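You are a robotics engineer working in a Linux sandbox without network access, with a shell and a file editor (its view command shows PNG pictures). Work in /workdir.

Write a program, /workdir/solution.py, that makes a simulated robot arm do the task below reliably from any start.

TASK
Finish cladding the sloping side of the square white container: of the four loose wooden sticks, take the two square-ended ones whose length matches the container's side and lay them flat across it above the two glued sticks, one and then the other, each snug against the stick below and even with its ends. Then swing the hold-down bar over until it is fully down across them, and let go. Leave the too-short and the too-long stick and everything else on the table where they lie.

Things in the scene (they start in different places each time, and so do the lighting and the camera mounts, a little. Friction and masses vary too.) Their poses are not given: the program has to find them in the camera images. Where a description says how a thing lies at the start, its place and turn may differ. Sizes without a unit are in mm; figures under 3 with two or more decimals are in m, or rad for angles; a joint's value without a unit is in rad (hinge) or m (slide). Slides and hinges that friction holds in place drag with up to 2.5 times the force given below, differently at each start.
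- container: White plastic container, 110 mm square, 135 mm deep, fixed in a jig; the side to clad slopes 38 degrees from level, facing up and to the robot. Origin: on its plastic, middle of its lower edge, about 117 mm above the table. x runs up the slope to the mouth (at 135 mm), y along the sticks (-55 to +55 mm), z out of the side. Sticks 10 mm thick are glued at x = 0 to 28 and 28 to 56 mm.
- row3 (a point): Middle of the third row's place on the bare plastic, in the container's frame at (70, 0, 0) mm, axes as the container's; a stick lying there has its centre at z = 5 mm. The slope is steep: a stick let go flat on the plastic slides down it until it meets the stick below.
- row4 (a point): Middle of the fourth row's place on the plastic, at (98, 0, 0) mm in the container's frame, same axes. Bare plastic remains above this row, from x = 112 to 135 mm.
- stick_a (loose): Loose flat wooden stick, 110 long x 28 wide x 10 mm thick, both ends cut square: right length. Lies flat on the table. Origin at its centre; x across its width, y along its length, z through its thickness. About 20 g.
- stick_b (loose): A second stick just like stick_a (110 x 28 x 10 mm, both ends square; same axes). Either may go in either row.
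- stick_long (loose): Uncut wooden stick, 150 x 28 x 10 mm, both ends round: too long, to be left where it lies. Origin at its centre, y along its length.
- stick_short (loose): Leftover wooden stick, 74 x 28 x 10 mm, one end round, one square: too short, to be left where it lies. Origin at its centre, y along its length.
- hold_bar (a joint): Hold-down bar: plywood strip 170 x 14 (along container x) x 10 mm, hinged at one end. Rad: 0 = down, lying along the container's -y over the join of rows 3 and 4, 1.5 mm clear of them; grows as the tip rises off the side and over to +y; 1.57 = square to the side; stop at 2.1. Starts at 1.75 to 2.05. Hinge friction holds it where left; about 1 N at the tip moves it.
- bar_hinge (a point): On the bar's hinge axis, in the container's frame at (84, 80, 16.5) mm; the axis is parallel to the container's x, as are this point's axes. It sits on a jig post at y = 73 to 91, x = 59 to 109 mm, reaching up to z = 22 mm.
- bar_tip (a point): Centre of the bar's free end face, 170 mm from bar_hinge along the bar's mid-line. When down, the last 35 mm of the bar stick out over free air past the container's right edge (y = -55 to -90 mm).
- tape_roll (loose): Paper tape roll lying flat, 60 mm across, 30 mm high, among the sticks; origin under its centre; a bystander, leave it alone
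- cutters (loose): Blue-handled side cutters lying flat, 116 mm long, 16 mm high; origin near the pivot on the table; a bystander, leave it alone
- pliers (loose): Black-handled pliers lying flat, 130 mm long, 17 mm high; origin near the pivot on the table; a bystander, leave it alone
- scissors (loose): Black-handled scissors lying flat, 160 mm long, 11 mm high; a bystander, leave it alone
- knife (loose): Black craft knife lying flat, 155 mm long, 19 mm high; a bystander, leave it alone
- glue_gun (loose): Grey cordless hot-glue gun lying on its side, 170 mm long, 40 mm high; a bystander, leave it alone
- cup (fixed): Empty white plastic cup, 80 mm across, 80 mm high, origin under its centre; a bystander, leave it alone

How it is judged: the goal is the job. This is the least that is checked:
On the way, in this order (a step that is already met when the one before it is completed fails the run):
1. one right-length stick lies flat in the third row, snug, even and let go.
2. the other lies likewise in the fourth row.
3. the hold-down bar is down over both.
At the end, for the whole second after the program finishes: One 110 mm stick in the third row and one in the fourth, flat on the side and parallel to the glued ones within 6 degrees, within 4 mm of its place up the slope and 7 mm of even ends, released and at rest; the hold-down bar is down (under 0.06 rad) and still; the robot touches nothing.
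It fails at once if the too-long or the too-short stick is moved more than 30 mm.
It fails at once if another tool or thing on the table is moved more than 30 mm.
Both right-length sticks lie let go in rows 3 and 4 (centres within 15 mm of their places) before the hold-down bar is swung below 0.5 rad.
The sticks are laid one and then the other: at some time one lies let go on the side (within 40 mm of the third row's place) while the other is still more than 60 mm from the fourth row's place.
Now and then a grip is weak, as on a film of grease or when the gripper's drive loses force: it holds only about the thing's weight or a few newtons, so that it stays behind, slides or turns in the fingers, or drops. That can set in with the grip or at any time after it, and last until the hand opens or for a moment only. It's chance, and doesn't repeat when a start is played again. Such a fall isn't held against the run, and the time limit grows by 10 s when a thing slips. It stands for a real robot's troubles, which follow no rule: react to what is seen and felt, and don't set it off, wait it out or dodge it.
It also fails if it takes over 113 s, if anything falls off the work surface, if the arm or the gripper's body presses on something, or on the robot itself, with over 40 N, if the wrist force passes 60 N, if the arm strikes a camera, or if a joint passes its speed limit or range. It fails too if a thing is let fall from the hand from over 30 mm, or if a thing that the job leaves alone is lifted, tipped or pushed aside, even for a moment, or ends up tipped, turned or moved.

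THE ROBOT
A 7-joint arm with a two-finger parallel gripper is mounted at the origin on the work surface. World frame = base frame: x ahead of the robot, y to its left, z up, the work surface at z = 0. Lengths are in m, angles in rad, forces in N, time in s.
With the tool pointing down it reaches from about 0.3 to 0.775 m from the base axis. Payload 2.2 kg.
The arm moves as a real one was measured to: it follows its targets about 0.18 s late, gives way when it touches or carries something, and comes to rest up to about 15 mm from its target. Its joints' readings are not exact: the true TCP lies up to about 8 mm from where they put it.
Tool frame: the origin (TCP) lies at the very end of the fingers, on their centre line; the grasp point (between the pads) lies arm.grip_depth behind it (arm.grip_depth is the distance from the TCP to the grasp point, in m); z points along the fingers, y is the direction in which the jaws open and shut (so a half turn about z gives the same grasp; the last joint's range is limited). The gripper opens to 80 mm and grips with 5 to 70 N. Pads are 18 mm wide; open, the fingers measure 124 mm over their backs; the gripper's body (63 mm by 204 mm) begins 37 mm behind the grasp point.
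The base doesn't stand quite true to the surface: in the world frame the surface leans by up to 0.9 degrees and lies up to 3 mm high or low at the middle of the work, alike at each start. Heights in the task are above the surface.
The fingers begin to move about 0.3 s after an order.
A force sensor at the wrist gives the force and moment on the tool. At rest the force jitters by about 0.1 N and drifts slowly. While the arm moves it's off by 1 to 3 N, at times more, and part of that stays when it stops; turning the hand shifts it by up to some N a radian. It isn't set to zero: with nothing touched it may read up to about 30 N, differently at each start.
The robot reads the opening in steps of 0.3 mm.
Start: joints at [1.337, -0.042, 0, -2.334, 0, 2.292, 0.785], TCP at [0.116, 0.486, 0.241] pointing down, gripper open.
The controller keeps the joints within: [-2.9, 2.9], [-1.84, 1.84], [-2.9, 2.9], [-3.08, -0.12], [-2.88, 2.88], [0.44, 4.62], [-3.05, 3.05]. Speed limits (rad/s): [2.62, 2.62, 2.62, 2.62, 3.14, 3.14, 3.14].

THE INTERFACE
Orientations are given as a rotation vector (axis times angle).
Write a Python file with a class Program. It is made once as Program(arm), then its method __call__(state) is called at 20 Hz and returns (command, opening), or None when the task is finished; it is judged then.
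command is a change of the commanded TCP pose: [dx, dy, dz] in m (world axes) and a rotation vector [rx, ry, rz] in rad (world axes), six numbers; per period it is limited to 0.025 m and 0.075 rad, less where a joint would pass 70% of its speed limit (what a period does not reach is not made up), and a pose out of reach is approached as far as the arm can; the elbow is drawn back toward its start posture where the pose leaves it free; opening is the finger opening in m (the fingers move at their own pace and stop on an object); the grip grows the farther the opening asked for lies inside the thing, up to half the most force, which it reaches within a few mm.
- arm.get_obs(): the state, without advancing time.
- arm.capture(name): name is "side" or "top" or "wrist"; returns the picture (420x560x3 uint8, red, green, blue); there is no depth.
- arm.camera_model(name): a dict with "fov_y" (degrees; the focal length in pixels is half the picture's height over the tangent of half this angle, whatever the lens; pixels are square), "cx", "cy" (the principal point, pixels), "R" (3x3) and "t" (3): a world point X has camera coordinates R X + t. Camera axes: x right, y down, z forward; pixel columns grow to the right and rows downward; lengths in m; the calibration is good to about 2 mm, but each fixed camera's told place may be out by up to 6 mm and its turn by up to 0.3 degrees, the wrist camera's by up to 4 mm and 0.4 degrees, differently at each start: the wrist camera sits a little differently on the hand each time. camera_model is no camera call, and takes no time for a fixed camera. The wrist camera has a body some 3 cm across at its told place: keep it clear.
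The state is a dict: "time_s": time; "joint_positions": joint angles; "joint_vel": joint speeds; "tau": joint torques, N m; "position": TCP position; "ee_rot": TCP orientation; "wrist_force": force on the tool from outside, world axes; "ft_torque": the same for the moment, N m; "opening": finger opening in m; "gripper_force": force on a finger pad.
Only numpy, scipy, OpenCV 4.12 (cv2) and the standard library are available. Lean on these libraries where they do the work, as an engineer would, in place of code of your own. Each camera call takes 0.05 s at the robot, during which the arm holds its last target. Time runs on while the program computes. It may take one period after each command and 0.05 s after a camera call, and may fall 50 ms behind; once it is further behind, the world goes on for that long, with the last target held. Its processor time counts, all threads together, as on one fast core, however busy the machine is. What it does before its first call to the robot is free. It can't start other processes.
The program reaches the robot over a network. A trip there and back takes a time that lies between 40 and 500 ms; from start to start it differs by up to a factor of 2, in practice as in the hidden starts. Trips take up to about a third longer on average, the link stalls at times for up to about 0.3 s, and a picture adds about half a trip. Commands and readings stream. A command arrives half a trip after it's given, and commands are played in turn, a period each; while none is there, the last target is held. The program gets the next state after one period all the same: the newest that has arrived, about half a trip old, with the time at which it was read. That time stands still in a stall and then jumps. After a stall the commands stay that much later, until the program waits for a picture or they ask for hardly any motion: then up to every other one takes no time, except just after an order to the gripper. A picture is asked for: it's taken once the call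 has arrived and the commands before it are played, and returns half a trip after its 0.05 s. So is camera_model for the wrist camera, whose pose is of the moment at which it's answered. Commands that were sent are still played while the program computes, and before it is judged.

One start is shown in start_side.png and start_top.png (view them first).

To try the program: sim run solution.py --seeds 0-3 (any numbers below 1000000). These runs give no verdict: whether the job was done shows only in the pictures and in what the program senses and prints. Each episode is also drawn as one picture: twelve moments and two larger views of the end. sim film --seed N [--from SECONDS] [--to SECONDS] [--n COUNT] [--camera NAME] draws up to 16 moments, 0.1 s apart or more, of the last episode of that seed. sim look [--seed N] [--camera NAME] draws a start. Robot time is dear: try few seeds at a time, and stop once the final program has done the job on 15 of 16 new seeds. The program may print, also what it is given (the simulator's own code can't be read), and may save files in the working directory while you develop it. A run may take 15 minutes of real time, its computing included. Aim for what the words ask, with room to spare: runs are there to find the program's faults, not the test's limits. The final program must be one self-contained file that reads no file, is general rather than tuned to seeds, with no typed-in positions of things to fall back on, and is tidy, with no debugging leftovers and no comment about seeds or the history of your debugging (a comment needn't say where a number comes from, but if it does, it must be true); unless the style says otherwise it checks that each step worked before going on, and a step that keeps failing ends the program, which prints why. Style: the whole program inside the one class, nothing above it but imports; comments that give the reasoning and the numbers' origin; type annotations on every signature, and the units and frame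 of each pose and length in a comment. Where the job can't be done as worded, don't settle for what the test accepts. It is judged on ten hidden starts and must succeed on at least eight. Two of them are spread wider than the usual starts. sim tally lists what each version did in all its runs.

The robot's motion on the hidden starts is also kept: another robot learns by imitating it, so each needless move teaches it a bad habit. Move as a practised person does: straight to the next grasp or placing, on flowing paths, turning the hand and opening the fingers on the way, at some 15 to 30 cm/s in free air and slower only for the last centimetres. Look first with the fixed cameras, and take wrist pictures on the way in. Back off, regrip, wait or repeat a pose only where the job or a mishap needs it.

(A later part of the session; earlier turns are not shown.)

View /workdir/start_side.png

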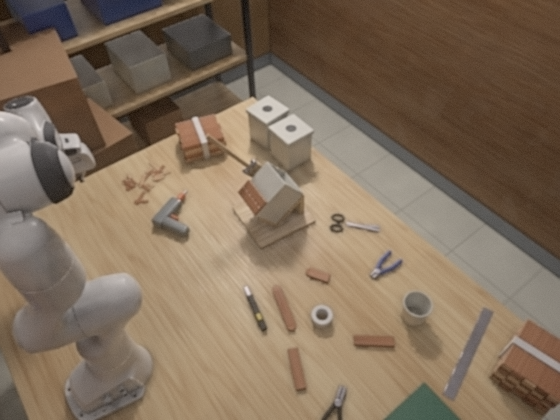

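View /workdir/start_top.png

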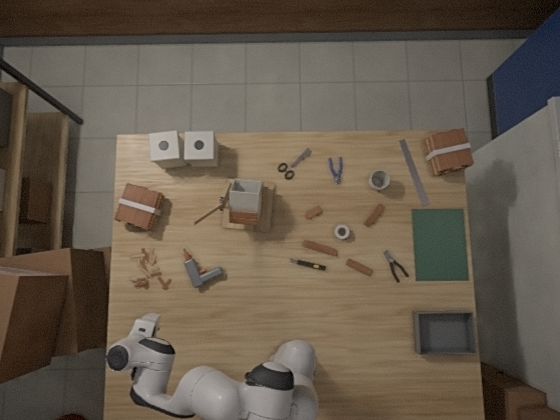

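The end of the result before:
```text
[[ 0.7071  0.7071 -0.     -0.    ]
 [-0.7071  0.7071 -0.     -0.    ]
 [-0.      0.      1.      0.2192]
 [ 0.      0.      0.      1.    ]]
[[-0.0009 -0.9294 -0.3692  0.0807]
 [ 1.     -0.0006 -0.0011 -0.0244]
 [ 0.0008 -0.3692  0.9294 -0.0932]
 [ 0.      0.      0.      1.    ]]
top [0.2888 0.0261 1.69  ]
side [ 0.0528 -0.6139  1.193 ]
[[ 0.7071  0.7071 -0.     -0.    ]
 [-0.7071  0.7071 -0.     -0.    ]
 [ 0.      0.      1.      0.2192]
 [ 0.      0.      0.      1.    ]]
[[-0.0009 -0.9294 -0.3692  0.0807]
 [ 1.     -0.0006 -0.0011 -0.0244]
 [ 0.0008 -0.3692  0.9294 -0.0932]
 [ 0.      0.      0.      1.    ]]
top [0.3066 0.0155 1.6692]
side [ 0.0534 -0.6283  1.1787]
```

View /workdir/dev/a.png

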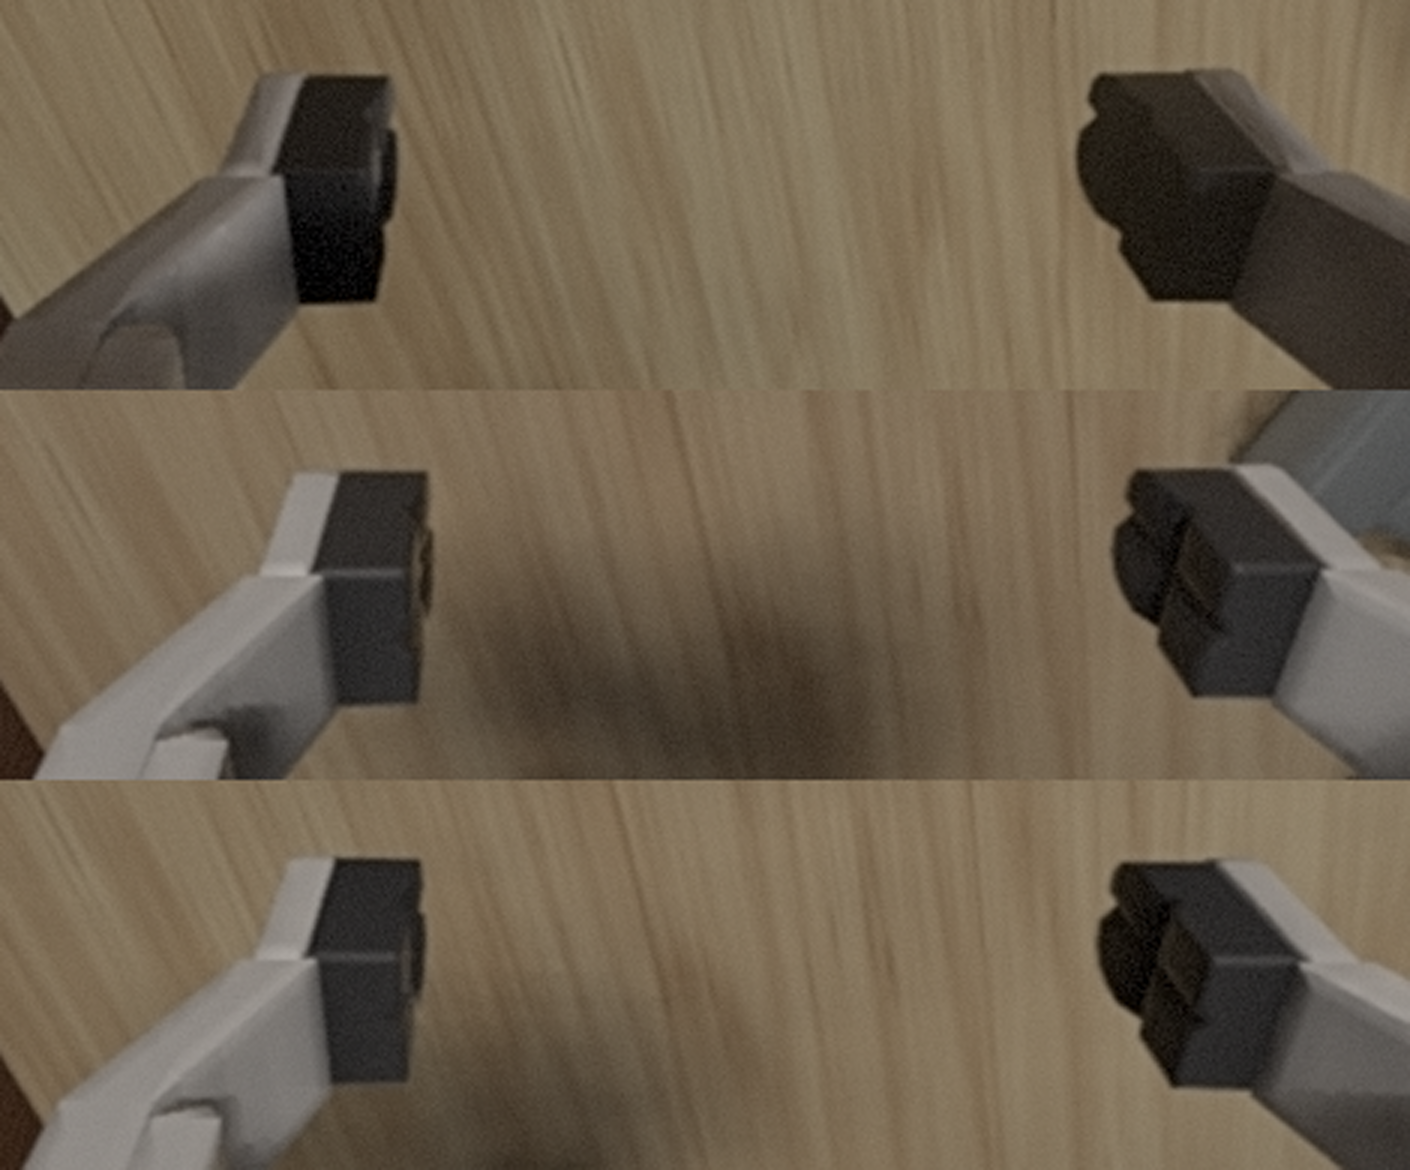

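```bash
cd /workdir; cat > dev/lines.py <<'E'
import cv2,numpy as np,glob,sys
from scipy.optimize import least_squares
from scipy import ndimage as nd
def curves(im,minlen=110):
    g=cv2.GaussianBlur(im.astype(np.float32),(0,0),1.2)
    gx=cv2.Sobel(g,-1,1,0)/8;gy=cv2.Sobel(g,-1,0,1)/8
    a=(gx*gx).sum(2);b=(gy*gy).sum(2);c=(gx*gy).sum(2)
    th=.5*np.arctan2(2*c,a-b);m=np.sqrt(a+b)
    Y,X=np.indices(m.shape).astype(np.float32)
    mp=cv2.remap(m,X+np.cos(th),Y+np.sin(th),1);mm=cv2.remap(m,X-np.cos(th),Y-np.sin(th),1)
    e=(m>mp)&(m>=mm)&(m>4);e[:4]=e[-4:]=0;e[:,:4]=e[:,-4:]=0
    o=.5*(mm-mp)/(mm-2*m+mp-1e-9);px=X+o*np.cos(th);py=Y+o*np.sin(th)
    out=[]
    for t in np.arange(0,np.pi,np.pi/18):
        k=e&(abs(np.sin(th-t))<.2)
        l,n=nd.label(k,np.ones((3,3)))
        for i in np.nonzero(np.bincount(l.ravel())[1:]>minlen)[0]:
            P=np.c_[px[l==i+1],py[l==i+1]];Q=P-P.mean(0);V=np.linalg.svd(Q,full_matrices=0)[2];s,r=Q@V[0],Q@V[1]
            if np.std(r-np.polyval(np.polyfit(s,r,2),s))<.25 and np.std(r)<2:out.append(P)
    return out
def fit(C,fov,cx,cy,nk):
    f=210/np.tan(np.radians(fov)/2)
    def res(k):
        R=[]
        for P in C:
            d=(P-[cx,cy])/f;u=d.copy()
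            for _ in range(12):
                r=(u*u).sum(1,keepdims=True);u=d/(1+k[0]*r+(k[1]*r*r if nk>1 else 0))
            Q=u-u.mean(0);V=np.linalg.svd(Q,full_matrices=0)[2];n=V[1]*np.sign(V[1]@[.37,.93]);R.append(Q@n*f*np.std(d@V[0])/np.std(Q@V[0]))
        return np.concatenate(R)
    r=least_squares(res,np.zeros(nk),loss='soft_l1',f_scale=.2);print(len(C),r.x,np.std(res(np.zeros(nk))),np.std(r.fun))
if __name__=='__main__':
  for c,p in [('top',(54.7895,285.03,212.39)),('side',(49.3308,282.0,211.68))]:
    for half in (0,1):
        C=sum([curves(cv2.imread(f)) for f in sorted(glob.glob(f'dev/l_*_{c}.png'))[half::2]],[])
        fit(C,*p,1);fit(C,*p,2)
E
python3 dev/lines.py
for s in $(seq 0 59); do f=$(sim look --seed $s --camera wrist| awk '{print $2}'); mv $f dev/l_${s}_wrist.png; done
for s in 0 1 $(seq 14 59); do for c in top side; do f=$(sim look --seed $s --camera $c | awk '{print $2}'); mv $f dev/l_${s}_$c.png; done; done
python3 - <<'E'
import sys;sys.path.insert(0,'dev')
from lines import *
for half in (0,1):
    C=sum([curves(cv2.imread(f)) for f in sorted(glob.glob(f'dev/l_*_wrist.png'))[half::2]],[])
    fit(C,65.1154,274.04,206.35,1);fit(C,65.1154,274.04,206.35,2)
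ims=[cv2.imread(f'dev/l_{s}_top.png')[110:310,170:480] for s in range(14,50)]
cv2.imwrite('dev/a.png',np.vstack([np.hstack(ims[i:i+6]) for i in range(0,36,6)]))
E
```

View /workdir/dev/a.png

```text
30 [-0.00013901] 0.13831009758486254 0.13833650588949506
30 [ 0.00445177 -0.00643255] 0.13831009758486254 0.13798801209510575
31 [-0.00033327] 0.12280442958812128 0.1227285138840984
31 [ 0.00378144 -0.00551718] 0.12280442958812128 0.12215251151796601
20 [0.00198392] 0.12023619362807675 0.11999403658902366
20 [-0.00245596  0.0094358 ] 0.12023619362807675 0.11987721118388724
32 [0.00179259] 0.12365628406544739 0.12348759333841454
32 [0.00147985 0.00072025] 0.12365628406544739 0.123485117873788
283 [0.0028578] 0.2000741396603639 0.19915213402093798
283 [ 0.02579796 -0.01884986] 0.2000741396603639 0.1959207740563008
282 [0.01055128] 0.1966724658502614 0.19192142362001097
282 [ 0.02631658 -0.01404046] 0.1966724658502614 0.19037574245298744
```

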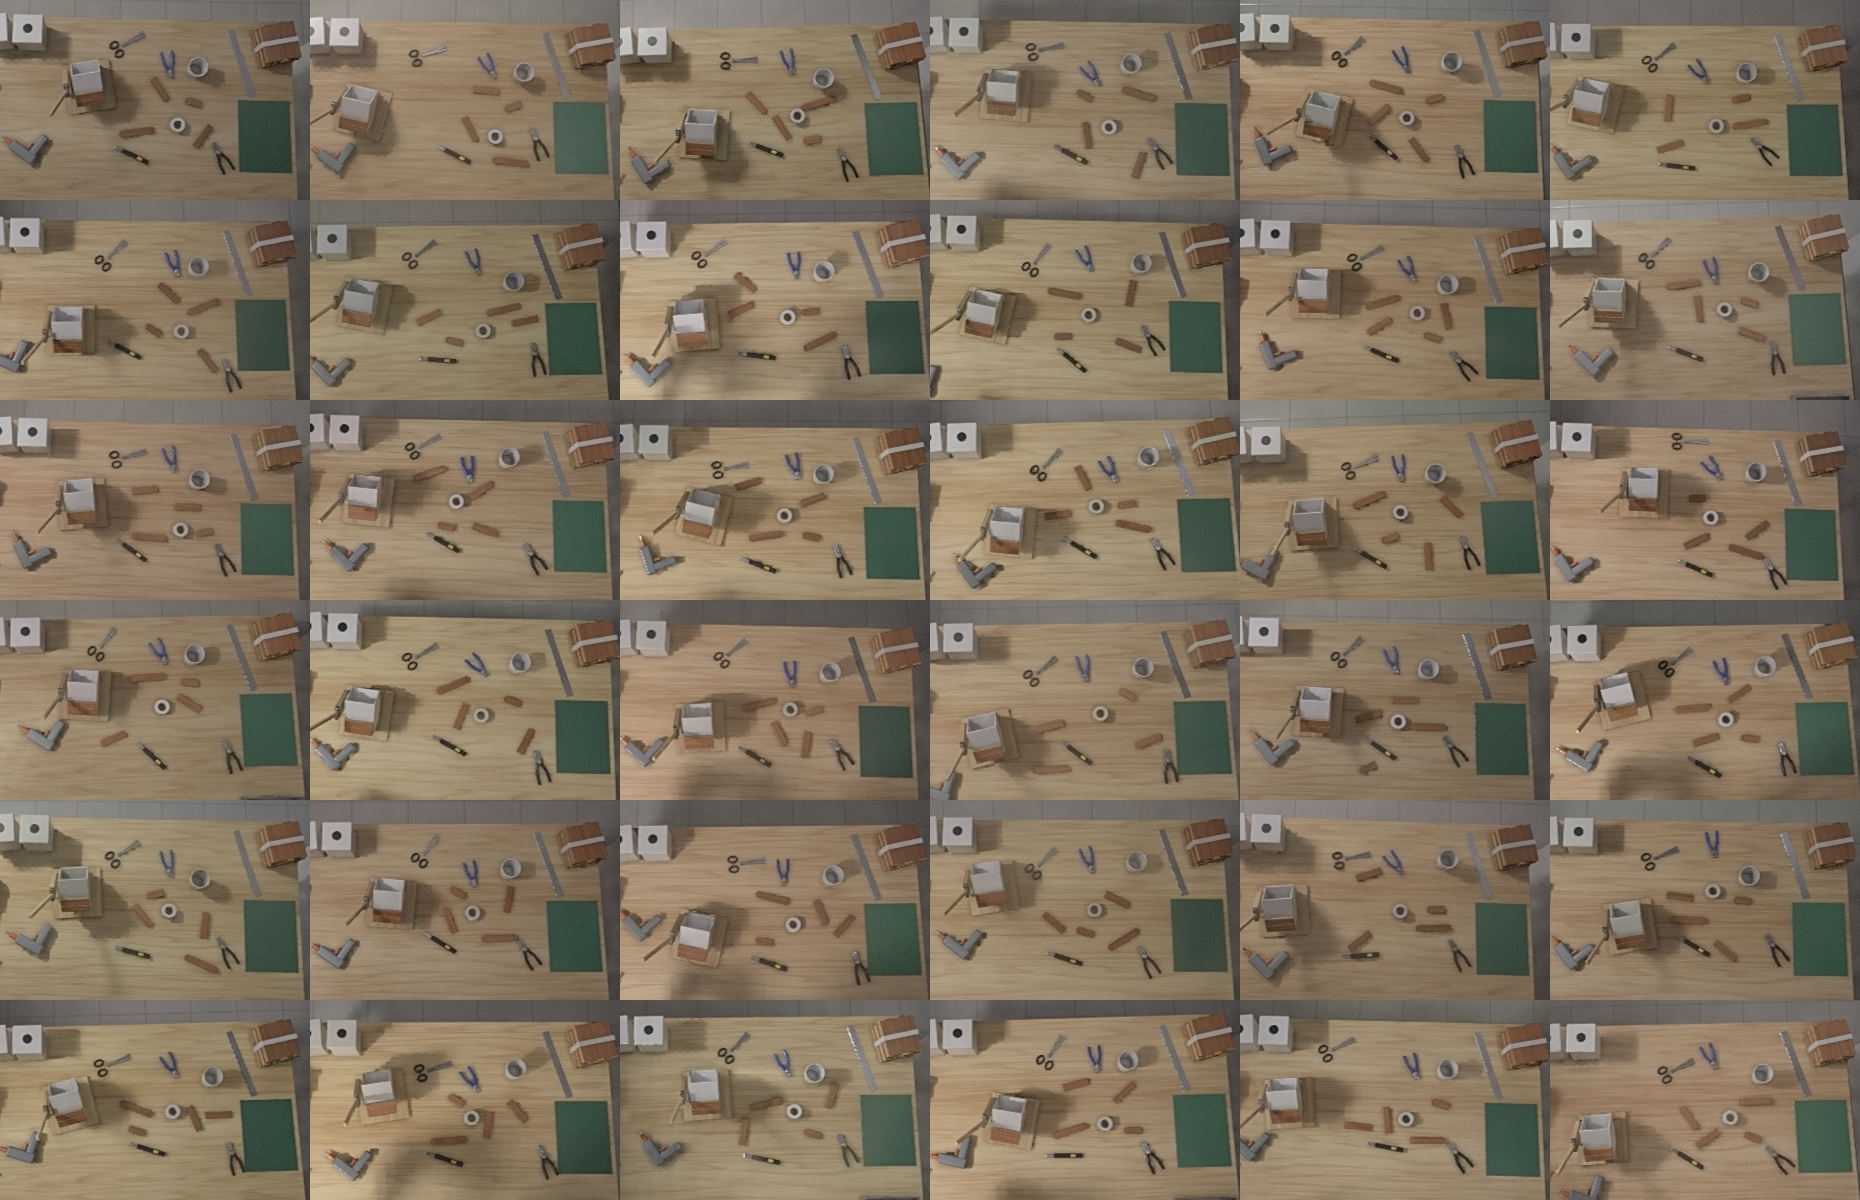

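```bash
cd /workdir; python3 - <<'E'
import cv2,numpy as np
rows=[]
for s in (6,13,34,39,46):
    r=[]
    for c,sl in (('top',np.s_[140:300,190:430]),('side',np.s_[150:390,200:460])):
        im=cv2.imread(f'dev/l_{s}_{c}.png');L=np.log(cv2.GaussianBlur(im.astype(np.float32),(0,0),.7)+4)
        red=L[...,2]-L[...,1]; yb=L[...,1]-L[...,0]
        f=lambda a,lo,hi:cv2.cvtColor(np.clip((a-lo)/(hi-lo)*255,0,255).astype(np.uint8),8)
        for x in (im,f(red,0,.5),f(red-.5*yb,-.1,.3)): r.append(cv2.resize(x[sl],(330,260),interpolation=cv2.INTER_CUBIC))
    rows.append(np.hstack(r))
cv2.imwrite('dev/a.png',np.vstack(rows))
E
```

View /workdir/dev/a.png

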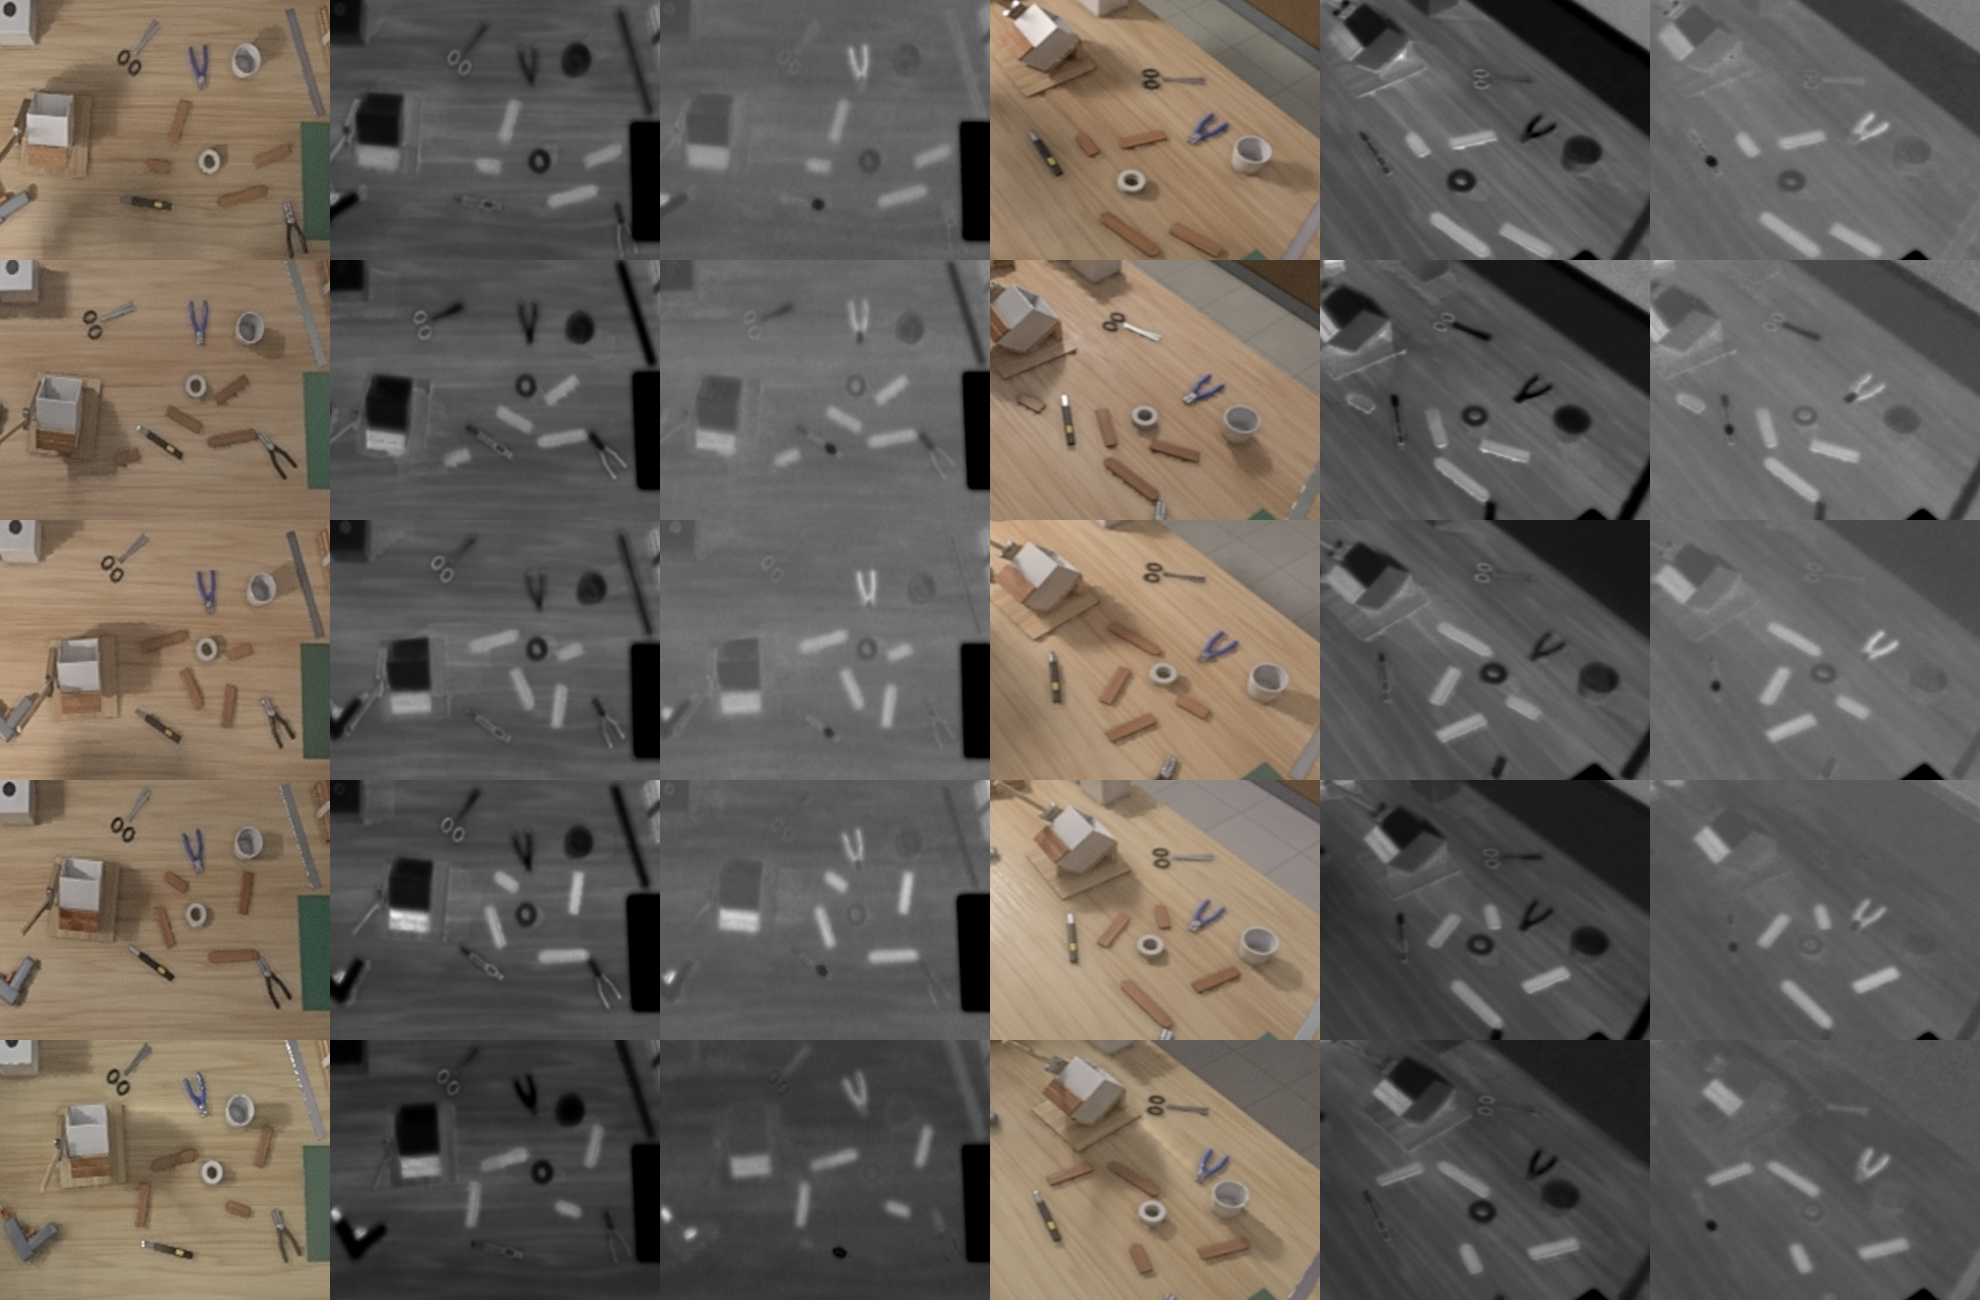

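```bash
cd /workdir; cat > dev/per.py <<'E'
import cv2,numpy as np,pickle,glob,time
from scipy.spatial.transform import Rotation
from scipy.optimize import least_squares
class View:
    def __init__(s,img,m,pose=None):
        s.img=img;s.f=210/np.tan(np.radians(m['fov_y'])/2);s.c=np.array([m['cx'],m['cy']]);s.R=m['R'];s.t=m['t']
        s.log=np.log(cv2.GaussianBlur(img.astype(np.float32),(0,0),.7)+4);s.red=s.log[...,0]-s.log[...,1];s.eye=-s.R.T@s.t
    def project(s,X):
        c=X@s.R.T+s.t;return c[...,:2]/c[...,2:]*s.f+s.c
    def ortho(s,field,origin,du,dv,shape):
        K=np.array([[s.f,0,s.c[0]],[0,s.f,s.c[1]],[0,0,1]])
        H=K@np.c_[s.R@du,s.R@dv,s.R@origin+s.t]
        return cv2.warpPerspective(field,H,shape,flags=cv2.INTER_LINEAR|cv2.WARP_INVERSE_MAP,borderMode=cv2.BORDER_REPLICATE)
def rz(a): return Rotation.from_rotvec([0,0,a]).as_matrix()
def patch(f,res,cu,cv,su,sv):
    b=cv2.blur(f,(int(su/res/2)*2+1,int(sv/res/2)*2+1));return np.roll(b,(-round(cv/res),-round(cu/res)),(0,1))
def find_sticks(v,centre,half,res=.003):
    n=int(2*half/res);best=np.full((n,n),-1.,np.float32);out=[]
    med=np.median(v.ortho(v.red,centre-[half,half,0],np.array([res,0,0]),np.array([0,res,0]),(n,n)))
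    fld=np.clip(v.red-med,0,.2)
    for a in np.arange(0,np.pi,np.pi/30):
        R=rz(a);o=centre-R@[half,half,0]
        f=v.ortho(fld,o,R[:,0]*res,R[:,1]*res,(n,n))
        cell=cv2.blur(f,(5,5));cap=cv2.blur(f,(5,3));side=cv2.blur(f,(3,21))
        sh=lambda m,u,w:np.roll(m,(-round(w/res),-round(u/res)),(0,1))
        ins=np.minimum.reduce([sh(cell,0,w) for w in(-.042,-.021,0,.021,.042)])
        outs=np.maximum.reduce([sh(cap,0,-.066),sh(cap,0,.066),sh(side,-.024,0),sh(side,.024,0)])
        sc=ins-outs;sc[:24]=sc[-24:]=-1;sc[:,:9]=sc[:,-9:]=-1
        for r,c in np.argwhere((sc>.015)&(sc==cv2.dilate(sc,np.ones((9,9),np.uint8)))):
            out.append((sc[r,c],o+R@[c*res,r*res,0],a))
    keep=[]
    for c in sorted(out,key=lambda c:-c[0]):
        if all(np.linalg.norm(c[1]-k[1])>.025 for k in keep):keep.append(c)
    return keep
SL=Rotation.from_rotvec([0,-np.radians(38),0]).as_matrix()
def find_box(v):
    best=(-1,);res=.004;n=200
    for a in np.radians(np.arange(-40,41,5)):
        R=rz(a);o=np.array([.55,.1,.15])-R@[.4,.4,0]
        f=v.ortho(v.red,o,R[:,0]*res,R[:,1]*res,(n,n));f=np.clip(f-np.median(f),-.12,.12)
        m=cv2.blur(f,(7,7));sh=lambda u,w:np.roll(m,(-round(w/res),-round(u/res)),(0,1))
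        terms=[sh(-.02,w) for w in(-.04,0,.04)]+[-sh(u,w) for w in(-.04,0,.04) for u in (.016,.044)]
        sc=np.min(terms,0)+np.mean(terms,0)
        r,c=np.unravel_index(sc.argmax(),sc.shape)
        if sc[r,c]>best[0]:best=(sc[r,c],o+R@[c*res,r*res,0]-R@SL@[.056,0,0],a)
    return best
if __name__=='__main__':
    d=pickle.load(open(sorted(glob.glob('dev/g_*.pkl'))[0],'rb'));ims=[]
    for s in range(60):
        L=f'{s:2d}'
        for c in('top','side'):
            im=cv2.imread(f'dev/l_{s}_{c}.png');v=View(im[...,::-1],d[c][1]);t=time.process_time()
            k=find_sticks(v,np.array([.53,-.13,.01]),.4);t=time.process_time()-t
            L+=f' | {c} '+' '.join('%.3f(%.2f,%.2f)'%(x[0],*x[1][:2]) for x in k[:4])
            if c=='top':
                b=find_box(v);L+=' BOX %.2f %.2f %.2f %.3f %d'%(b[0],*b[1],np.degrees(b[2]))
                for x in k[:2]:cv2.polylines(im,[np.int32(v.project(x[1]+np.array([[-1,-1,0],[1,-1,0],[1,1,0],[-1,1,0]])*[.014,.055,0]@rz(x[2]).T)*16)],1,(0,255,0),1,16,4)
                cv2.polylines(im,[np.int32(v.project(b[1]+np.array([[0,-1,0],[1,-1,0],[1,1,0],[0,1,0]])*[.135,.055,0]@(rz(b[2])@SL).T)*16)],1,(255,0,0),1,16,4)
                ims.append(im[140:310,190:430])
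        print(L)
    print(t);cv2.imwrite('dev/a.png',np.vstack([np.hstack(ims[i:i+8]) for i in range(0,56,8)]))
E
python3 dev/per.py
```

View /workdir/dev/a.png

```text
 0 | top 0.153(0.54,-0.07) 0.095(0.63,-0.13) 0.078(0.51,0.13) 0.077(0.42,-0.31) BOX 0.20 0.48 0.12 0.116 0 | side 0.143(0.52,-0.08) 0.120(0.62,-0.14) 0.083(0.40,-0.31) 0.047(0.41,-0.29)
 1 | top 0.165(0.52,-0.36) 0.156(0.49,-0.03) 0.084(0.61,-0.31) 0.056(0.60,-0.28) BOX 0.17 0.56 0.30 0.116 14 | side 0.160(0.49,-0.05) 0.148(0.52,-0.38) 0.079(0.61,-0.33) 0.069(0.60,-0.30)
 2 | top 0.116(0.63,-0.30) 0.100(0.53,-0.31) 0.089(0.64,-0.06) 0.073(0.51,0.29) BOX 0.19 0.49 0.27 0.116 -14 | side 0.132(0.63,-0.29) 0.120(0.52,-0.31) 0.084(0.63,-0.07) 0.056(0.64,-0.09)
 3 | top 0.102(0.38,-0.27) 0.085(0.44,-0.10) 0.075(0.59,0.10) 0.045(0.61,-0.15) BOX 0.21 0.55 0.09 0.116 0 | side 0.108(0.37,-0.26) 0.077(0.42,-0.08) 0.040(0.59,-0.14) 0.032(0.61,0.19)
 4 | top 0.116(0.55,-0.43) 0.100(0.57,-0.14) 0.072(0.60,0.12) 0.067(0.43,-0.30) BOX 0.17 0.57 0.12 0.116 -14 | side 0.117(0.55,-0.41) 0.080(0.58,-0.12) 0.069(0.44,-0.28) 0.036(0.50,-0.05)
 5 | top 0.089(0.57,-0.00) 0.085(0.54,-0.35) 0.064(0.44,-0.11) 0.045(0.49,0.22) BOX 0.21 0.46 0.20 0.116 -10 | side 0.079(0.53,-0.37) 0.052(0.43,-0.15) 0.045(0.56,-0.04) 0.026(0.46,-0.30)
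 6 | top 0.071(0.58,-0.12) 0.065(0.49,-0.41) 0.048(0.39,-0.30) 0.043(0.40,-0.33) BOX 0.21 0.47 0.26 0.116 -5 | side 0.086(0.48,-0.42) 0.086(0.58,-0.14) 0.059(0.38,-0.31) 0.052(0.39,-0.34)
 7 | top 0.105(0.41,-0.36) 0.097(0.42,-0.08) 0.048(0.59,0.20) 0.042(0.64,-0.11) BOX 0.22 0.55 0.18 0.116 -10 | side 0.096(0.44,-0.35) 0.080(0.44,-0.08) 0.039(0.66,-0.09) 0.024(0.66,-0.12)
 8 | top 0.089(0.59,-0.34) 0.088(0.46,-0.06) 0.061(0.62,-0.12) 0.057(0.61,-0.14) BOX 0.19 0.53 0.27 0.116 -10 | side 0.090(0.57,-0.36) 0.072(0.45,-0.10) 0.063(0.60,-0.15) 0.030(0.46,-0.28)
 9 | top 0.133(0.51,-0.03) 0.126(0.61,-0.27) 0.074(0.45,-0.28) 0.064(0.46,-0.31) BOX 0.14 0.51 0.24 0.116 5 | side 0.109(0.57,-0.28) 0.071(0.49,-0.04) 0.069(0.42,-0.30) 0.055(0.41,-0.28)
10 | top 0.123(0.58,-0.05) 0.114(0.42,-0.25) 0.085(0.46,0.24) 0.068(0.59,-0.17) BOX 0.19 0.44 0.23 0.116 -14 | side 0.097(0.37,-0.27) 0.071(0.54,-0.06) 0.065(0.55,-0.19) 0.043(0.46,0.32)
11 | top 0.121(0.63,-0.22) 0.098(0.57,-0.33) 0.089(0.49,0.16) 0.076(0.39,-0.06) BOX 0.19 0.47 0.15 0.116 -14 | side 0.104(0.64,-0.22) 0.088(0.58,-0.33) 0.061(0.42,-0.06) 0.044(0.42,-0.08)
12 | top 0.133(0.56,0.01) 0.131(0.69,-0.13) 0.094(0.62,-0.25) 0.031(0.62,-0.28) BOX 0.16 0.53 0.31 0.116 -10 | side 0.117(0.69,-0.17) 0.088(0.61,-0.30) 0.080(0.55,-0.04) 0.076(0.61,-0.27)
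13 | top 0.082(0.56,-0.28) 0.075(0.49,-0.13) 0.054(0.44,0.26) 0.053(0.44,-0.28) BOX 0.21 0.41 0.24 0.116 -10 | side 0.087(0.53,-0.29) 0.065(0.41,-0.30) 0.045(0.46,-0.16) 0.033(0.46,0.31)
14 | top 0.136(0.45,-0.34) 0.096(0.65,-0.17) 0.065(0.47,-0.06) 0.046(0.61,0.13) BOX 0.18 0.58 0.12 0.116 10 | side 0.128(0.43,-0.35) 0.087(0.62,-0.18) 0.059(0.44,-0.08) 0.049(0.60,0.19)
15 | top 0.095(0.48,-0.16) 0.072(0.65,-0.23) 0.049(0.34,-0.33) 0.043(0.35,-0.30) BOX 0.17 0.48 0.31 0.116 -14 | side 0.101(0.45,-0.17) 0.073(0.31,-0.33) 0.058(0.61,-0.24) 0.058(0.32,-0.30)
16 | top 0.155(0.49,-0.17) 0.129(0.59,-0.07) 0.106(0.59,-0.32) 0.081(0.59,-0.35) BOX 0.17 0.39 0.17 0.116 -5 | side 0.142(0.51,-0.15) 0.084(0.61,-0.33) 0.083(0.63,-0.05) 0.077(0.60,-0.31)
17 | top 0.097(0.46,-0.14) 0.084(0.33,-0.36) 0.045(0.58,0.21) 0.045(0.63,-0.37) BOX 0.19 0.54 0.20 0.116 -10 | side 0.125(0.33,-0.34) 0.124(0.45,-0.13) 0.054(0.62,-0.34) 0.043(0.61,-0.37)
18 | top 0.100(0.39,-0.23) 0.095(0.48,0.19) 0.058(0.54,-0.08) 0.056(0.66,-0.11) BOX 0.22 0.45 0.18 0.116 -14 | side 0.087(0.38,-0.23) 0.063(0.48,0.29) 0.052(0.63,-0.12) 0.051(0.64,-0.09)
19 | top 0.130(0.41,0.01) 0.088(0.58,0.01) 0.072(0.50,-0.33) 0.027(0.61,-0.30) BOX 0.16 0.51 0.34 0.116 -14 | side 0.130(0.43,-0.03) 0.099(0.58,-0.04) 0.080(0.49,-0.37) 0.043(0.48,-0.40)
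20 | top 0.093(0.64,-0.20) 0.079(0.35,-0.35) 0.077(0.42,0.23) 0.038(0.58,-0.37) BOX 0.19 0.40 0.21 0.116 -5 | side 0.122(0.63,-0.25) 0.099(0.34,-0.40) 0.070(0.57,-0.39) 0.049(0.46,0.28)
21 | top 0.154(0.51,-0.39) 0.111(0.54,0.01) 0.073(0.56,-0.31) 0.017(0.43,-0.09) BOX 0.17 0.51 0.29 0.116 -10 | side 0.170(0.51,-0.42) 0.122(0.53,-0.03) 0.084(0.56,-0.34) 0.066(0.55,-0.31)
22 | top 0.131(0.68,-0.02) 0.120(0.57,0.00) 0.068(0.44,0.21) 0.067(0.43,-0.33) BOX 0.17 0.42 0.20 0.116 0 | side 0.126(0.66,-0.05) 0.100(0.55,-0.02) 0.065(0.41,-0.33) 0.055(0.42,-0.36)
23 | top 0.125(0.41,-0.32) 0.117(0.63,-0.34) 0.062(0.64,-0.06) 0.049(0.49,0.30) BOX 0.16 0.46 0.28 0.116 -10 | side 0.134(0.42,-0.33) 0.120(0.64,-0.35) 0.066(0.64,-0.08) 0.055(0.64,-0.05)
24 | top 0.100(0.54,-0.35) 0.086(0.50,-0.07) 0.052(0.60,-0.11) 0.048(0.58,0.21) BOX 0.20 0.55 0.20 0.116 -5 | side 0.144(0.54,-0.34) 0.099(0.51,-0.07) 0.063(0.60,-0.08) 0.039(0.46,-0.28)
25 | top 0.091(0.57,-0.11) 0.081(0.46,-0.33) 0.046(0.67,-0.05) 0.019(0.59,-0.33) BOX 0.19 0.51 0.25 0.116 -5 | side 0.092(0.41,-0.34) 0.074(0.53,-0.12) 0.046(0.63,-0.07) 0.024(0.55,-0.33)
26 | top 0.073(0.57,-0.28) 0.072(0.65,-0.11) 0.045(0.45,-0.11) 0.043(0.54,0.17) BOX 0.21 0.50 0.16 0.116 0 | side 0.080(0.56,-0.29) 0.072(0.63,-0.11) 0.056(0.43,-0.13) 0.034(0.63,0.13)
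27 | top 0.123(0.48,-0.22) 0.080(0.65,-0.21) 0.057(0.72,0.01) 0.048(0.73,-0.01) BOX 0.16 0.53 0.27 0.116 -10 | side 0.133(0.46,-0.24) 0.102(0.62,-0.23) 0.056(0.70,-0.02) 0.047(0.68,0.01)
28 | top 0.128(0.68,-0.03) 0.107(0.60,-0.30) 0.074(0.49,0.19) 0.065(0.45,-0.10) BOX 0.22 0.46 0.18 0.116 -14 | side 0.146(0.69,-0.03) 0.124(0.61,-0.30) 0.068(0.47,-0.09) 0.061(0.47,-0.12)
29 | top 0.113(0.70,-0.14) 0.103(0.55,-0.02) 0.085(0.41,0.20) 0.083(0.49,-0.34) BOX 0.19 0.39 0.18 0.116 -5 | side 0.102(0.68,-0.14) 0.090(0.54,-0.03) 0.065(0.47,-0.34) 0.059(0.47,-0.30)
30 | top 0.145(0.37,-0.27) 0.143(0.57,-0.38) 0.087(0.60,-0.03) 0.084(0.61,-0.06) BOX 0.17 0.43 0.19 0.116 5 | side 0.153(0.55,-0.41) 0.152(0.35,-0.30) 0.100(0.60,-0.08) 0.034(0.49,0.24)
31 | top 0.100(0.48,-0.36) 0.091(0.43,-0.10) 0.061(0.39,-0.31) 0.059(0.59,0.13) BOX 0.22 0.55 0.12 0.116 -5 | side 0.092(0.48,-0.38) 0.086(0.44,-0.13) 0.060(0.39,-0.33) 0.047(0.40,-0.31)
32 | top 0.125(0.45,0.03) 0.110(0.59,-0.29) 0.070(0.58,0.17) 0.057(0.71,-0.10) BOX 0.16 0.54 0.16 0.116 -5 | side 0.108(0.43,0.02) 0.105(0.55,-0.31) 0.059(0.67,-0.14) 0.045(0.67,-0.18)
33 | top 0.160(0.43,-0.39) 0.119(0.54,-0.13) 0.081(0.67,-0.08) 0.051(0.68,-0.11) BOX 0.18 0.47 0.29 0.116 -10 | side 0.142(0.42,-0.38) 0.104(0.53,-0.12) 0.067(0.66,-0.10) 0.026(0.58,-0.34)
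34 | top 0.087(0.42,-0.27) 0.079(0.46,-0.16) 0.047(0.59,-0.07) 0.047(0.43,0.18) BOX 0.21 0.41 0.17 0.116 0 | side 0.102(0.43,-0.27) 0.091(0.48,-0.16) 0.043(0.61,-0.07) 0.040(0.62,-0.10)
35 | top 0.088(0.43,-0.40) 0.062(0.50,0.00) 0.049(0.32,0.00) 0.034(0.32,0.03) BOX 0.17 0.37 0.24 0.116 10 | side 0.110(0.41,-0.38) 0.076(0.49,0.00) 0.054(0.32,0.02) 0.045(0.31,-0.01)
36 | top 0.095(0.54,-0.03) 0.092(0.60,-0.18) 0.067(0.49,-0.28) 0.060(0.49,-0.25) BOX 0.20 0.47 0.19 0.116 -5 | side 0.094(0.59,-0.24) 0.087(0.53,-0.08) 0.070(0.48,-0.32) 0.046(0.55,0.24)
37 | top 0.104(0.44,-0.14) 0.094(0.63,-0.29) 0.047(0.57,-0.10) 0.033(0.56,-0.07) BOX 0.21 0.52 0.19 0.116 10 | side 0.093(0.46,-0.13) 0.087(0.63,-0.28) 0.042(0.59,-0.08) 0.029(0.58,-0.12)
38 | top 0.133(0.49,-0.35) 0.116(0.54,-0.09) 0.087(0.33,-0.33) 0.063(0.59,0.20) BOX 0.15 0.56 0.18 0.116 0 | side 0.166(0.49,-0.34) 0.108(0.54,-0.09) 0.102(0.33,-0.32) 0.038(0.34,-0.29)
39 | top 0.138(0.61,-0.33) 0.101(0.52,-0.08) 0.066(0.54,0.19) 0.065(0.44,-0.27) BOX 0.20 0.51 0.18 0.116 -5 | side 0.117(0.59,-0.37) 0.067(0.51,-0.12) 0.056(0.43,-0.31) 0.047(0.43,-0.34)
40 | top 0.099(0.49,-0.43) 0.084(0.39,0.21) 0.073(0.55,-0.34) 0.060(0.61,-0.14) BOX 0.22 0.37 0.20 0.116 -14 | side 0.127(0.47,-0.43) 0.122(0.53,-0.34) 0.073(0.60,-0.14) 0.039(0.42,0.27)
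41 | top 0.131(0.51,-0.01) 0.115(0.60,-0.28) 0.072(0.43,-0.29) 0.066(0.45,-0.32) BOX 0.17 0.58 0.24 0.116 10 | side 0.133(0.48,-0.03) 0.089(0.57,-0.29) 0.073(0.42,-0.33) 0.066(0.39,-0.30)
42 | top 0.110(0.44,0.01) 0.097(0.72,-0.03) 0.063(0.48,-0.30) 0.020(0.49,-0.27) BOX 0.18 0.48 0.31 0.116 5 | side 0.106(0.67,-0.08) 0.098(0.46,-0.33) 0.097(0.40,-0.04) 0.040(0.59,0.25)
43 | top 0.112(0.62,-0.04) 0.102(0.39,-0.22) 0.078(0.43,0.18) 0.048(0.52,-0.04) BOX 0.21 0.41 0.16 0.116 10 | side 0.101(0.62,-0.07) 0.097(0.39,-0.25) 0.055(0.52,-0.11) 0.036(0.52,-0.08)
44 | top 0.143(0.54,-0.41) 0.123(0.53,-0.31) 0.070(0.57,-0.06) 0.066(0.54,0.21) BOX 0.17 0.51 0.19 0.116 14 | side 0.123(0.55,-0.40) 0.106(0.55,-0.30) 0.045(0.60,-0.05) 0.033(0.50,-0.06)
45 | top 0.110(0.50,-0.24) 0.110(0.55,-0.36) 0.073(0.44,-0.08) 0.055(0.57,0.21) BOX 0.18 0.54 0.19 0.116 10 | side 0.132(0.54,-0.34) 0.123(0.49,-0.21) 0.083(0.43,-0.06) 0.028(0.58,0.11)
46 | top 0.076(0.62,-0.38) 0.072(0.48,-0.01) 0.066(0.58,0.16) 0.046(0.60,-0.13) BOX 0.18 0.54 0.14 0.116 5 | side 0.092(0.58,-0.40) 0.058(0.47,-0.02) 0.047(0.57,-0.12) 0.039(0.56,-0.10)
47 | top 0.117(0.67,-0.11) 0.104(0.64,-0.31) 0.090(0.46,0.20) 0.061(0.48,-0.07) BOX 0.20 0.43 0.19 0.116 -10 | side 0.124(0.60,-0.30) 0.120(0.64,-0.10) 0.083(0.45,-0.07) 0.033(0.44,-0.32)
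48 | top 0.153(0.50,0.02) 0.126(0.52,-0.11) 0.093(0.43,-0.27) 0.034(0.43,-0.30) BOX 0.20 0.51 0.30 0.116 5 | side 0.155(0.50,0.03) 0.141(0.52,-0.10) 0.086(0.43,-0.26) 0.039(0.44,-0.23)
49 | top 0.082(0.45,-0.15) 0.065(0.53,-0.07) 0.041(0.59,-0.36) 0.029(0.38,0.29) BOX 0.21 0.36 0.28 0.116 5 | side 0.073(0.44,-0.15) 0.053(0.53,-0.08) 0.045(0.58,-0.36) 0.031(0.43,-0.34)
50 | top 0.090(0.43,-0.11) 0.089(0.52,-0.31) 0.055(0.43,-0.34) 0.051(0.61,0.19) BOX 0.18 0.57 0.17 0.116 10 | side 0.096(0.51,-0.32) 0.084(0.43,-0.13) 0.060(0.43,-0.36) 0.048(0.42,-0.33)
51 | top 0.125(0.52,-0.37) 0.119(0.51,0.01) 0.072(0.47,-0.13) 0.065(0.49,-0.15) BOX 0.18 0.59 0.17 0.116 -10 | side 0.153(0.52,-0.39) 0.114(0.53,-0.02) 0.072(0.50,-0.18) 0.069(0.49,-0.16)
52 | top 0.130(0.44,-0.30) 0.095(0.52,-0.04) 0.068(0.43,-0.02) 0.054(0.43,0.31) BOX 0.18 0.41 0.29 0.116 -14 | side 0.154(0.45,-0.34) 0.105(0.53,-0.08) 0.071(0.45,-0.05) 0.036(0.62,-0.33)
53 | top 0.116(0.53,-0.23) 0.116(0.72,-0.05) 0.077(0.43,-0.22) 0.073(0.42,-0.25) BOX 0.19 0.52 0.25 0.116 10 | side 0.131(0.50,-0.26) 0.118(0.68,-0.08) 0.072(0.39,-0.24) 0.070(0.38,-0.26)
54 | top 0.126(0.47,-0.36) 0.087(0.65,-0.16) 0.064(0.46,-0.08) 0.056(0.61,0.18) BOX 0.18 0.57 0.17 0.116 0 | side 0.183(0.43,-0.35) 0.121(0.63,-0.16) 0.080(0.44,-0.08) 0.053(0.44,-0.04)
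55 | top 0.118(0.51,-0.24) 0.105(0.65,-0.15) 0.069(0.51,0.26) 0.067(0.48,-0.05) BOX 0.18 0.48 0.25 0.116 -10 | side 0.110(0.48,-0.25) 0.082(0.62,-0.16) 0.045(0.46,-0.07) 0.026(0.44,-0.04)
56 | top 0.128(0.46,-0.40) 0.104(0.48,-0.14) 0.065(0.64,-0.14) 0.019(0.60,0.24) BOX 0.18 0.47 0.29 0.116 5 | side 0.139(0.42,-0.43) 0.098(0.45,-0.18) 0.062(0.61,-0.18) 0.031(0.59,-0.20)
57 | top 0.167(0.49,-0.29) 0.127(0.58,-0.42) 0.079(0.62,-0.13) 0.059(0.62,-0.15) BOX 0.17 0.44 0.27 0.116 -5 | side 0.177(0.47,-0.28) 0.141(0.54,-0.41) 0.079(0.60,-0.13) 0.020(0.43,-0.11)
58 | top 0.106(0.48,-0.38) 0.105(0.55,-0.25) 0.057(0.59,0.15) 0.051(0.48,-0.12) BOX 0.14 0.55 0.14 0.116 -10 | side 0.122(0.50,-0.36) 0.100(0.57,-0.22) 0.050(0.51,-0.08) 0.026(0.63,-0.10)
59 | top 0.151(0.34,-0.32) 0.124(0.59,-0.21) 0.076(0.52,0.22) 0.076(0.54,-0.09) BOX 0.19 0.49 0.21 0.116 -10 | side 0.161(0.35,-0.33) 0.134(0.59,-0.23) 0.096(0.55,-0.10) 0.034(0.50,-0.03)
0.03475519999999932
```

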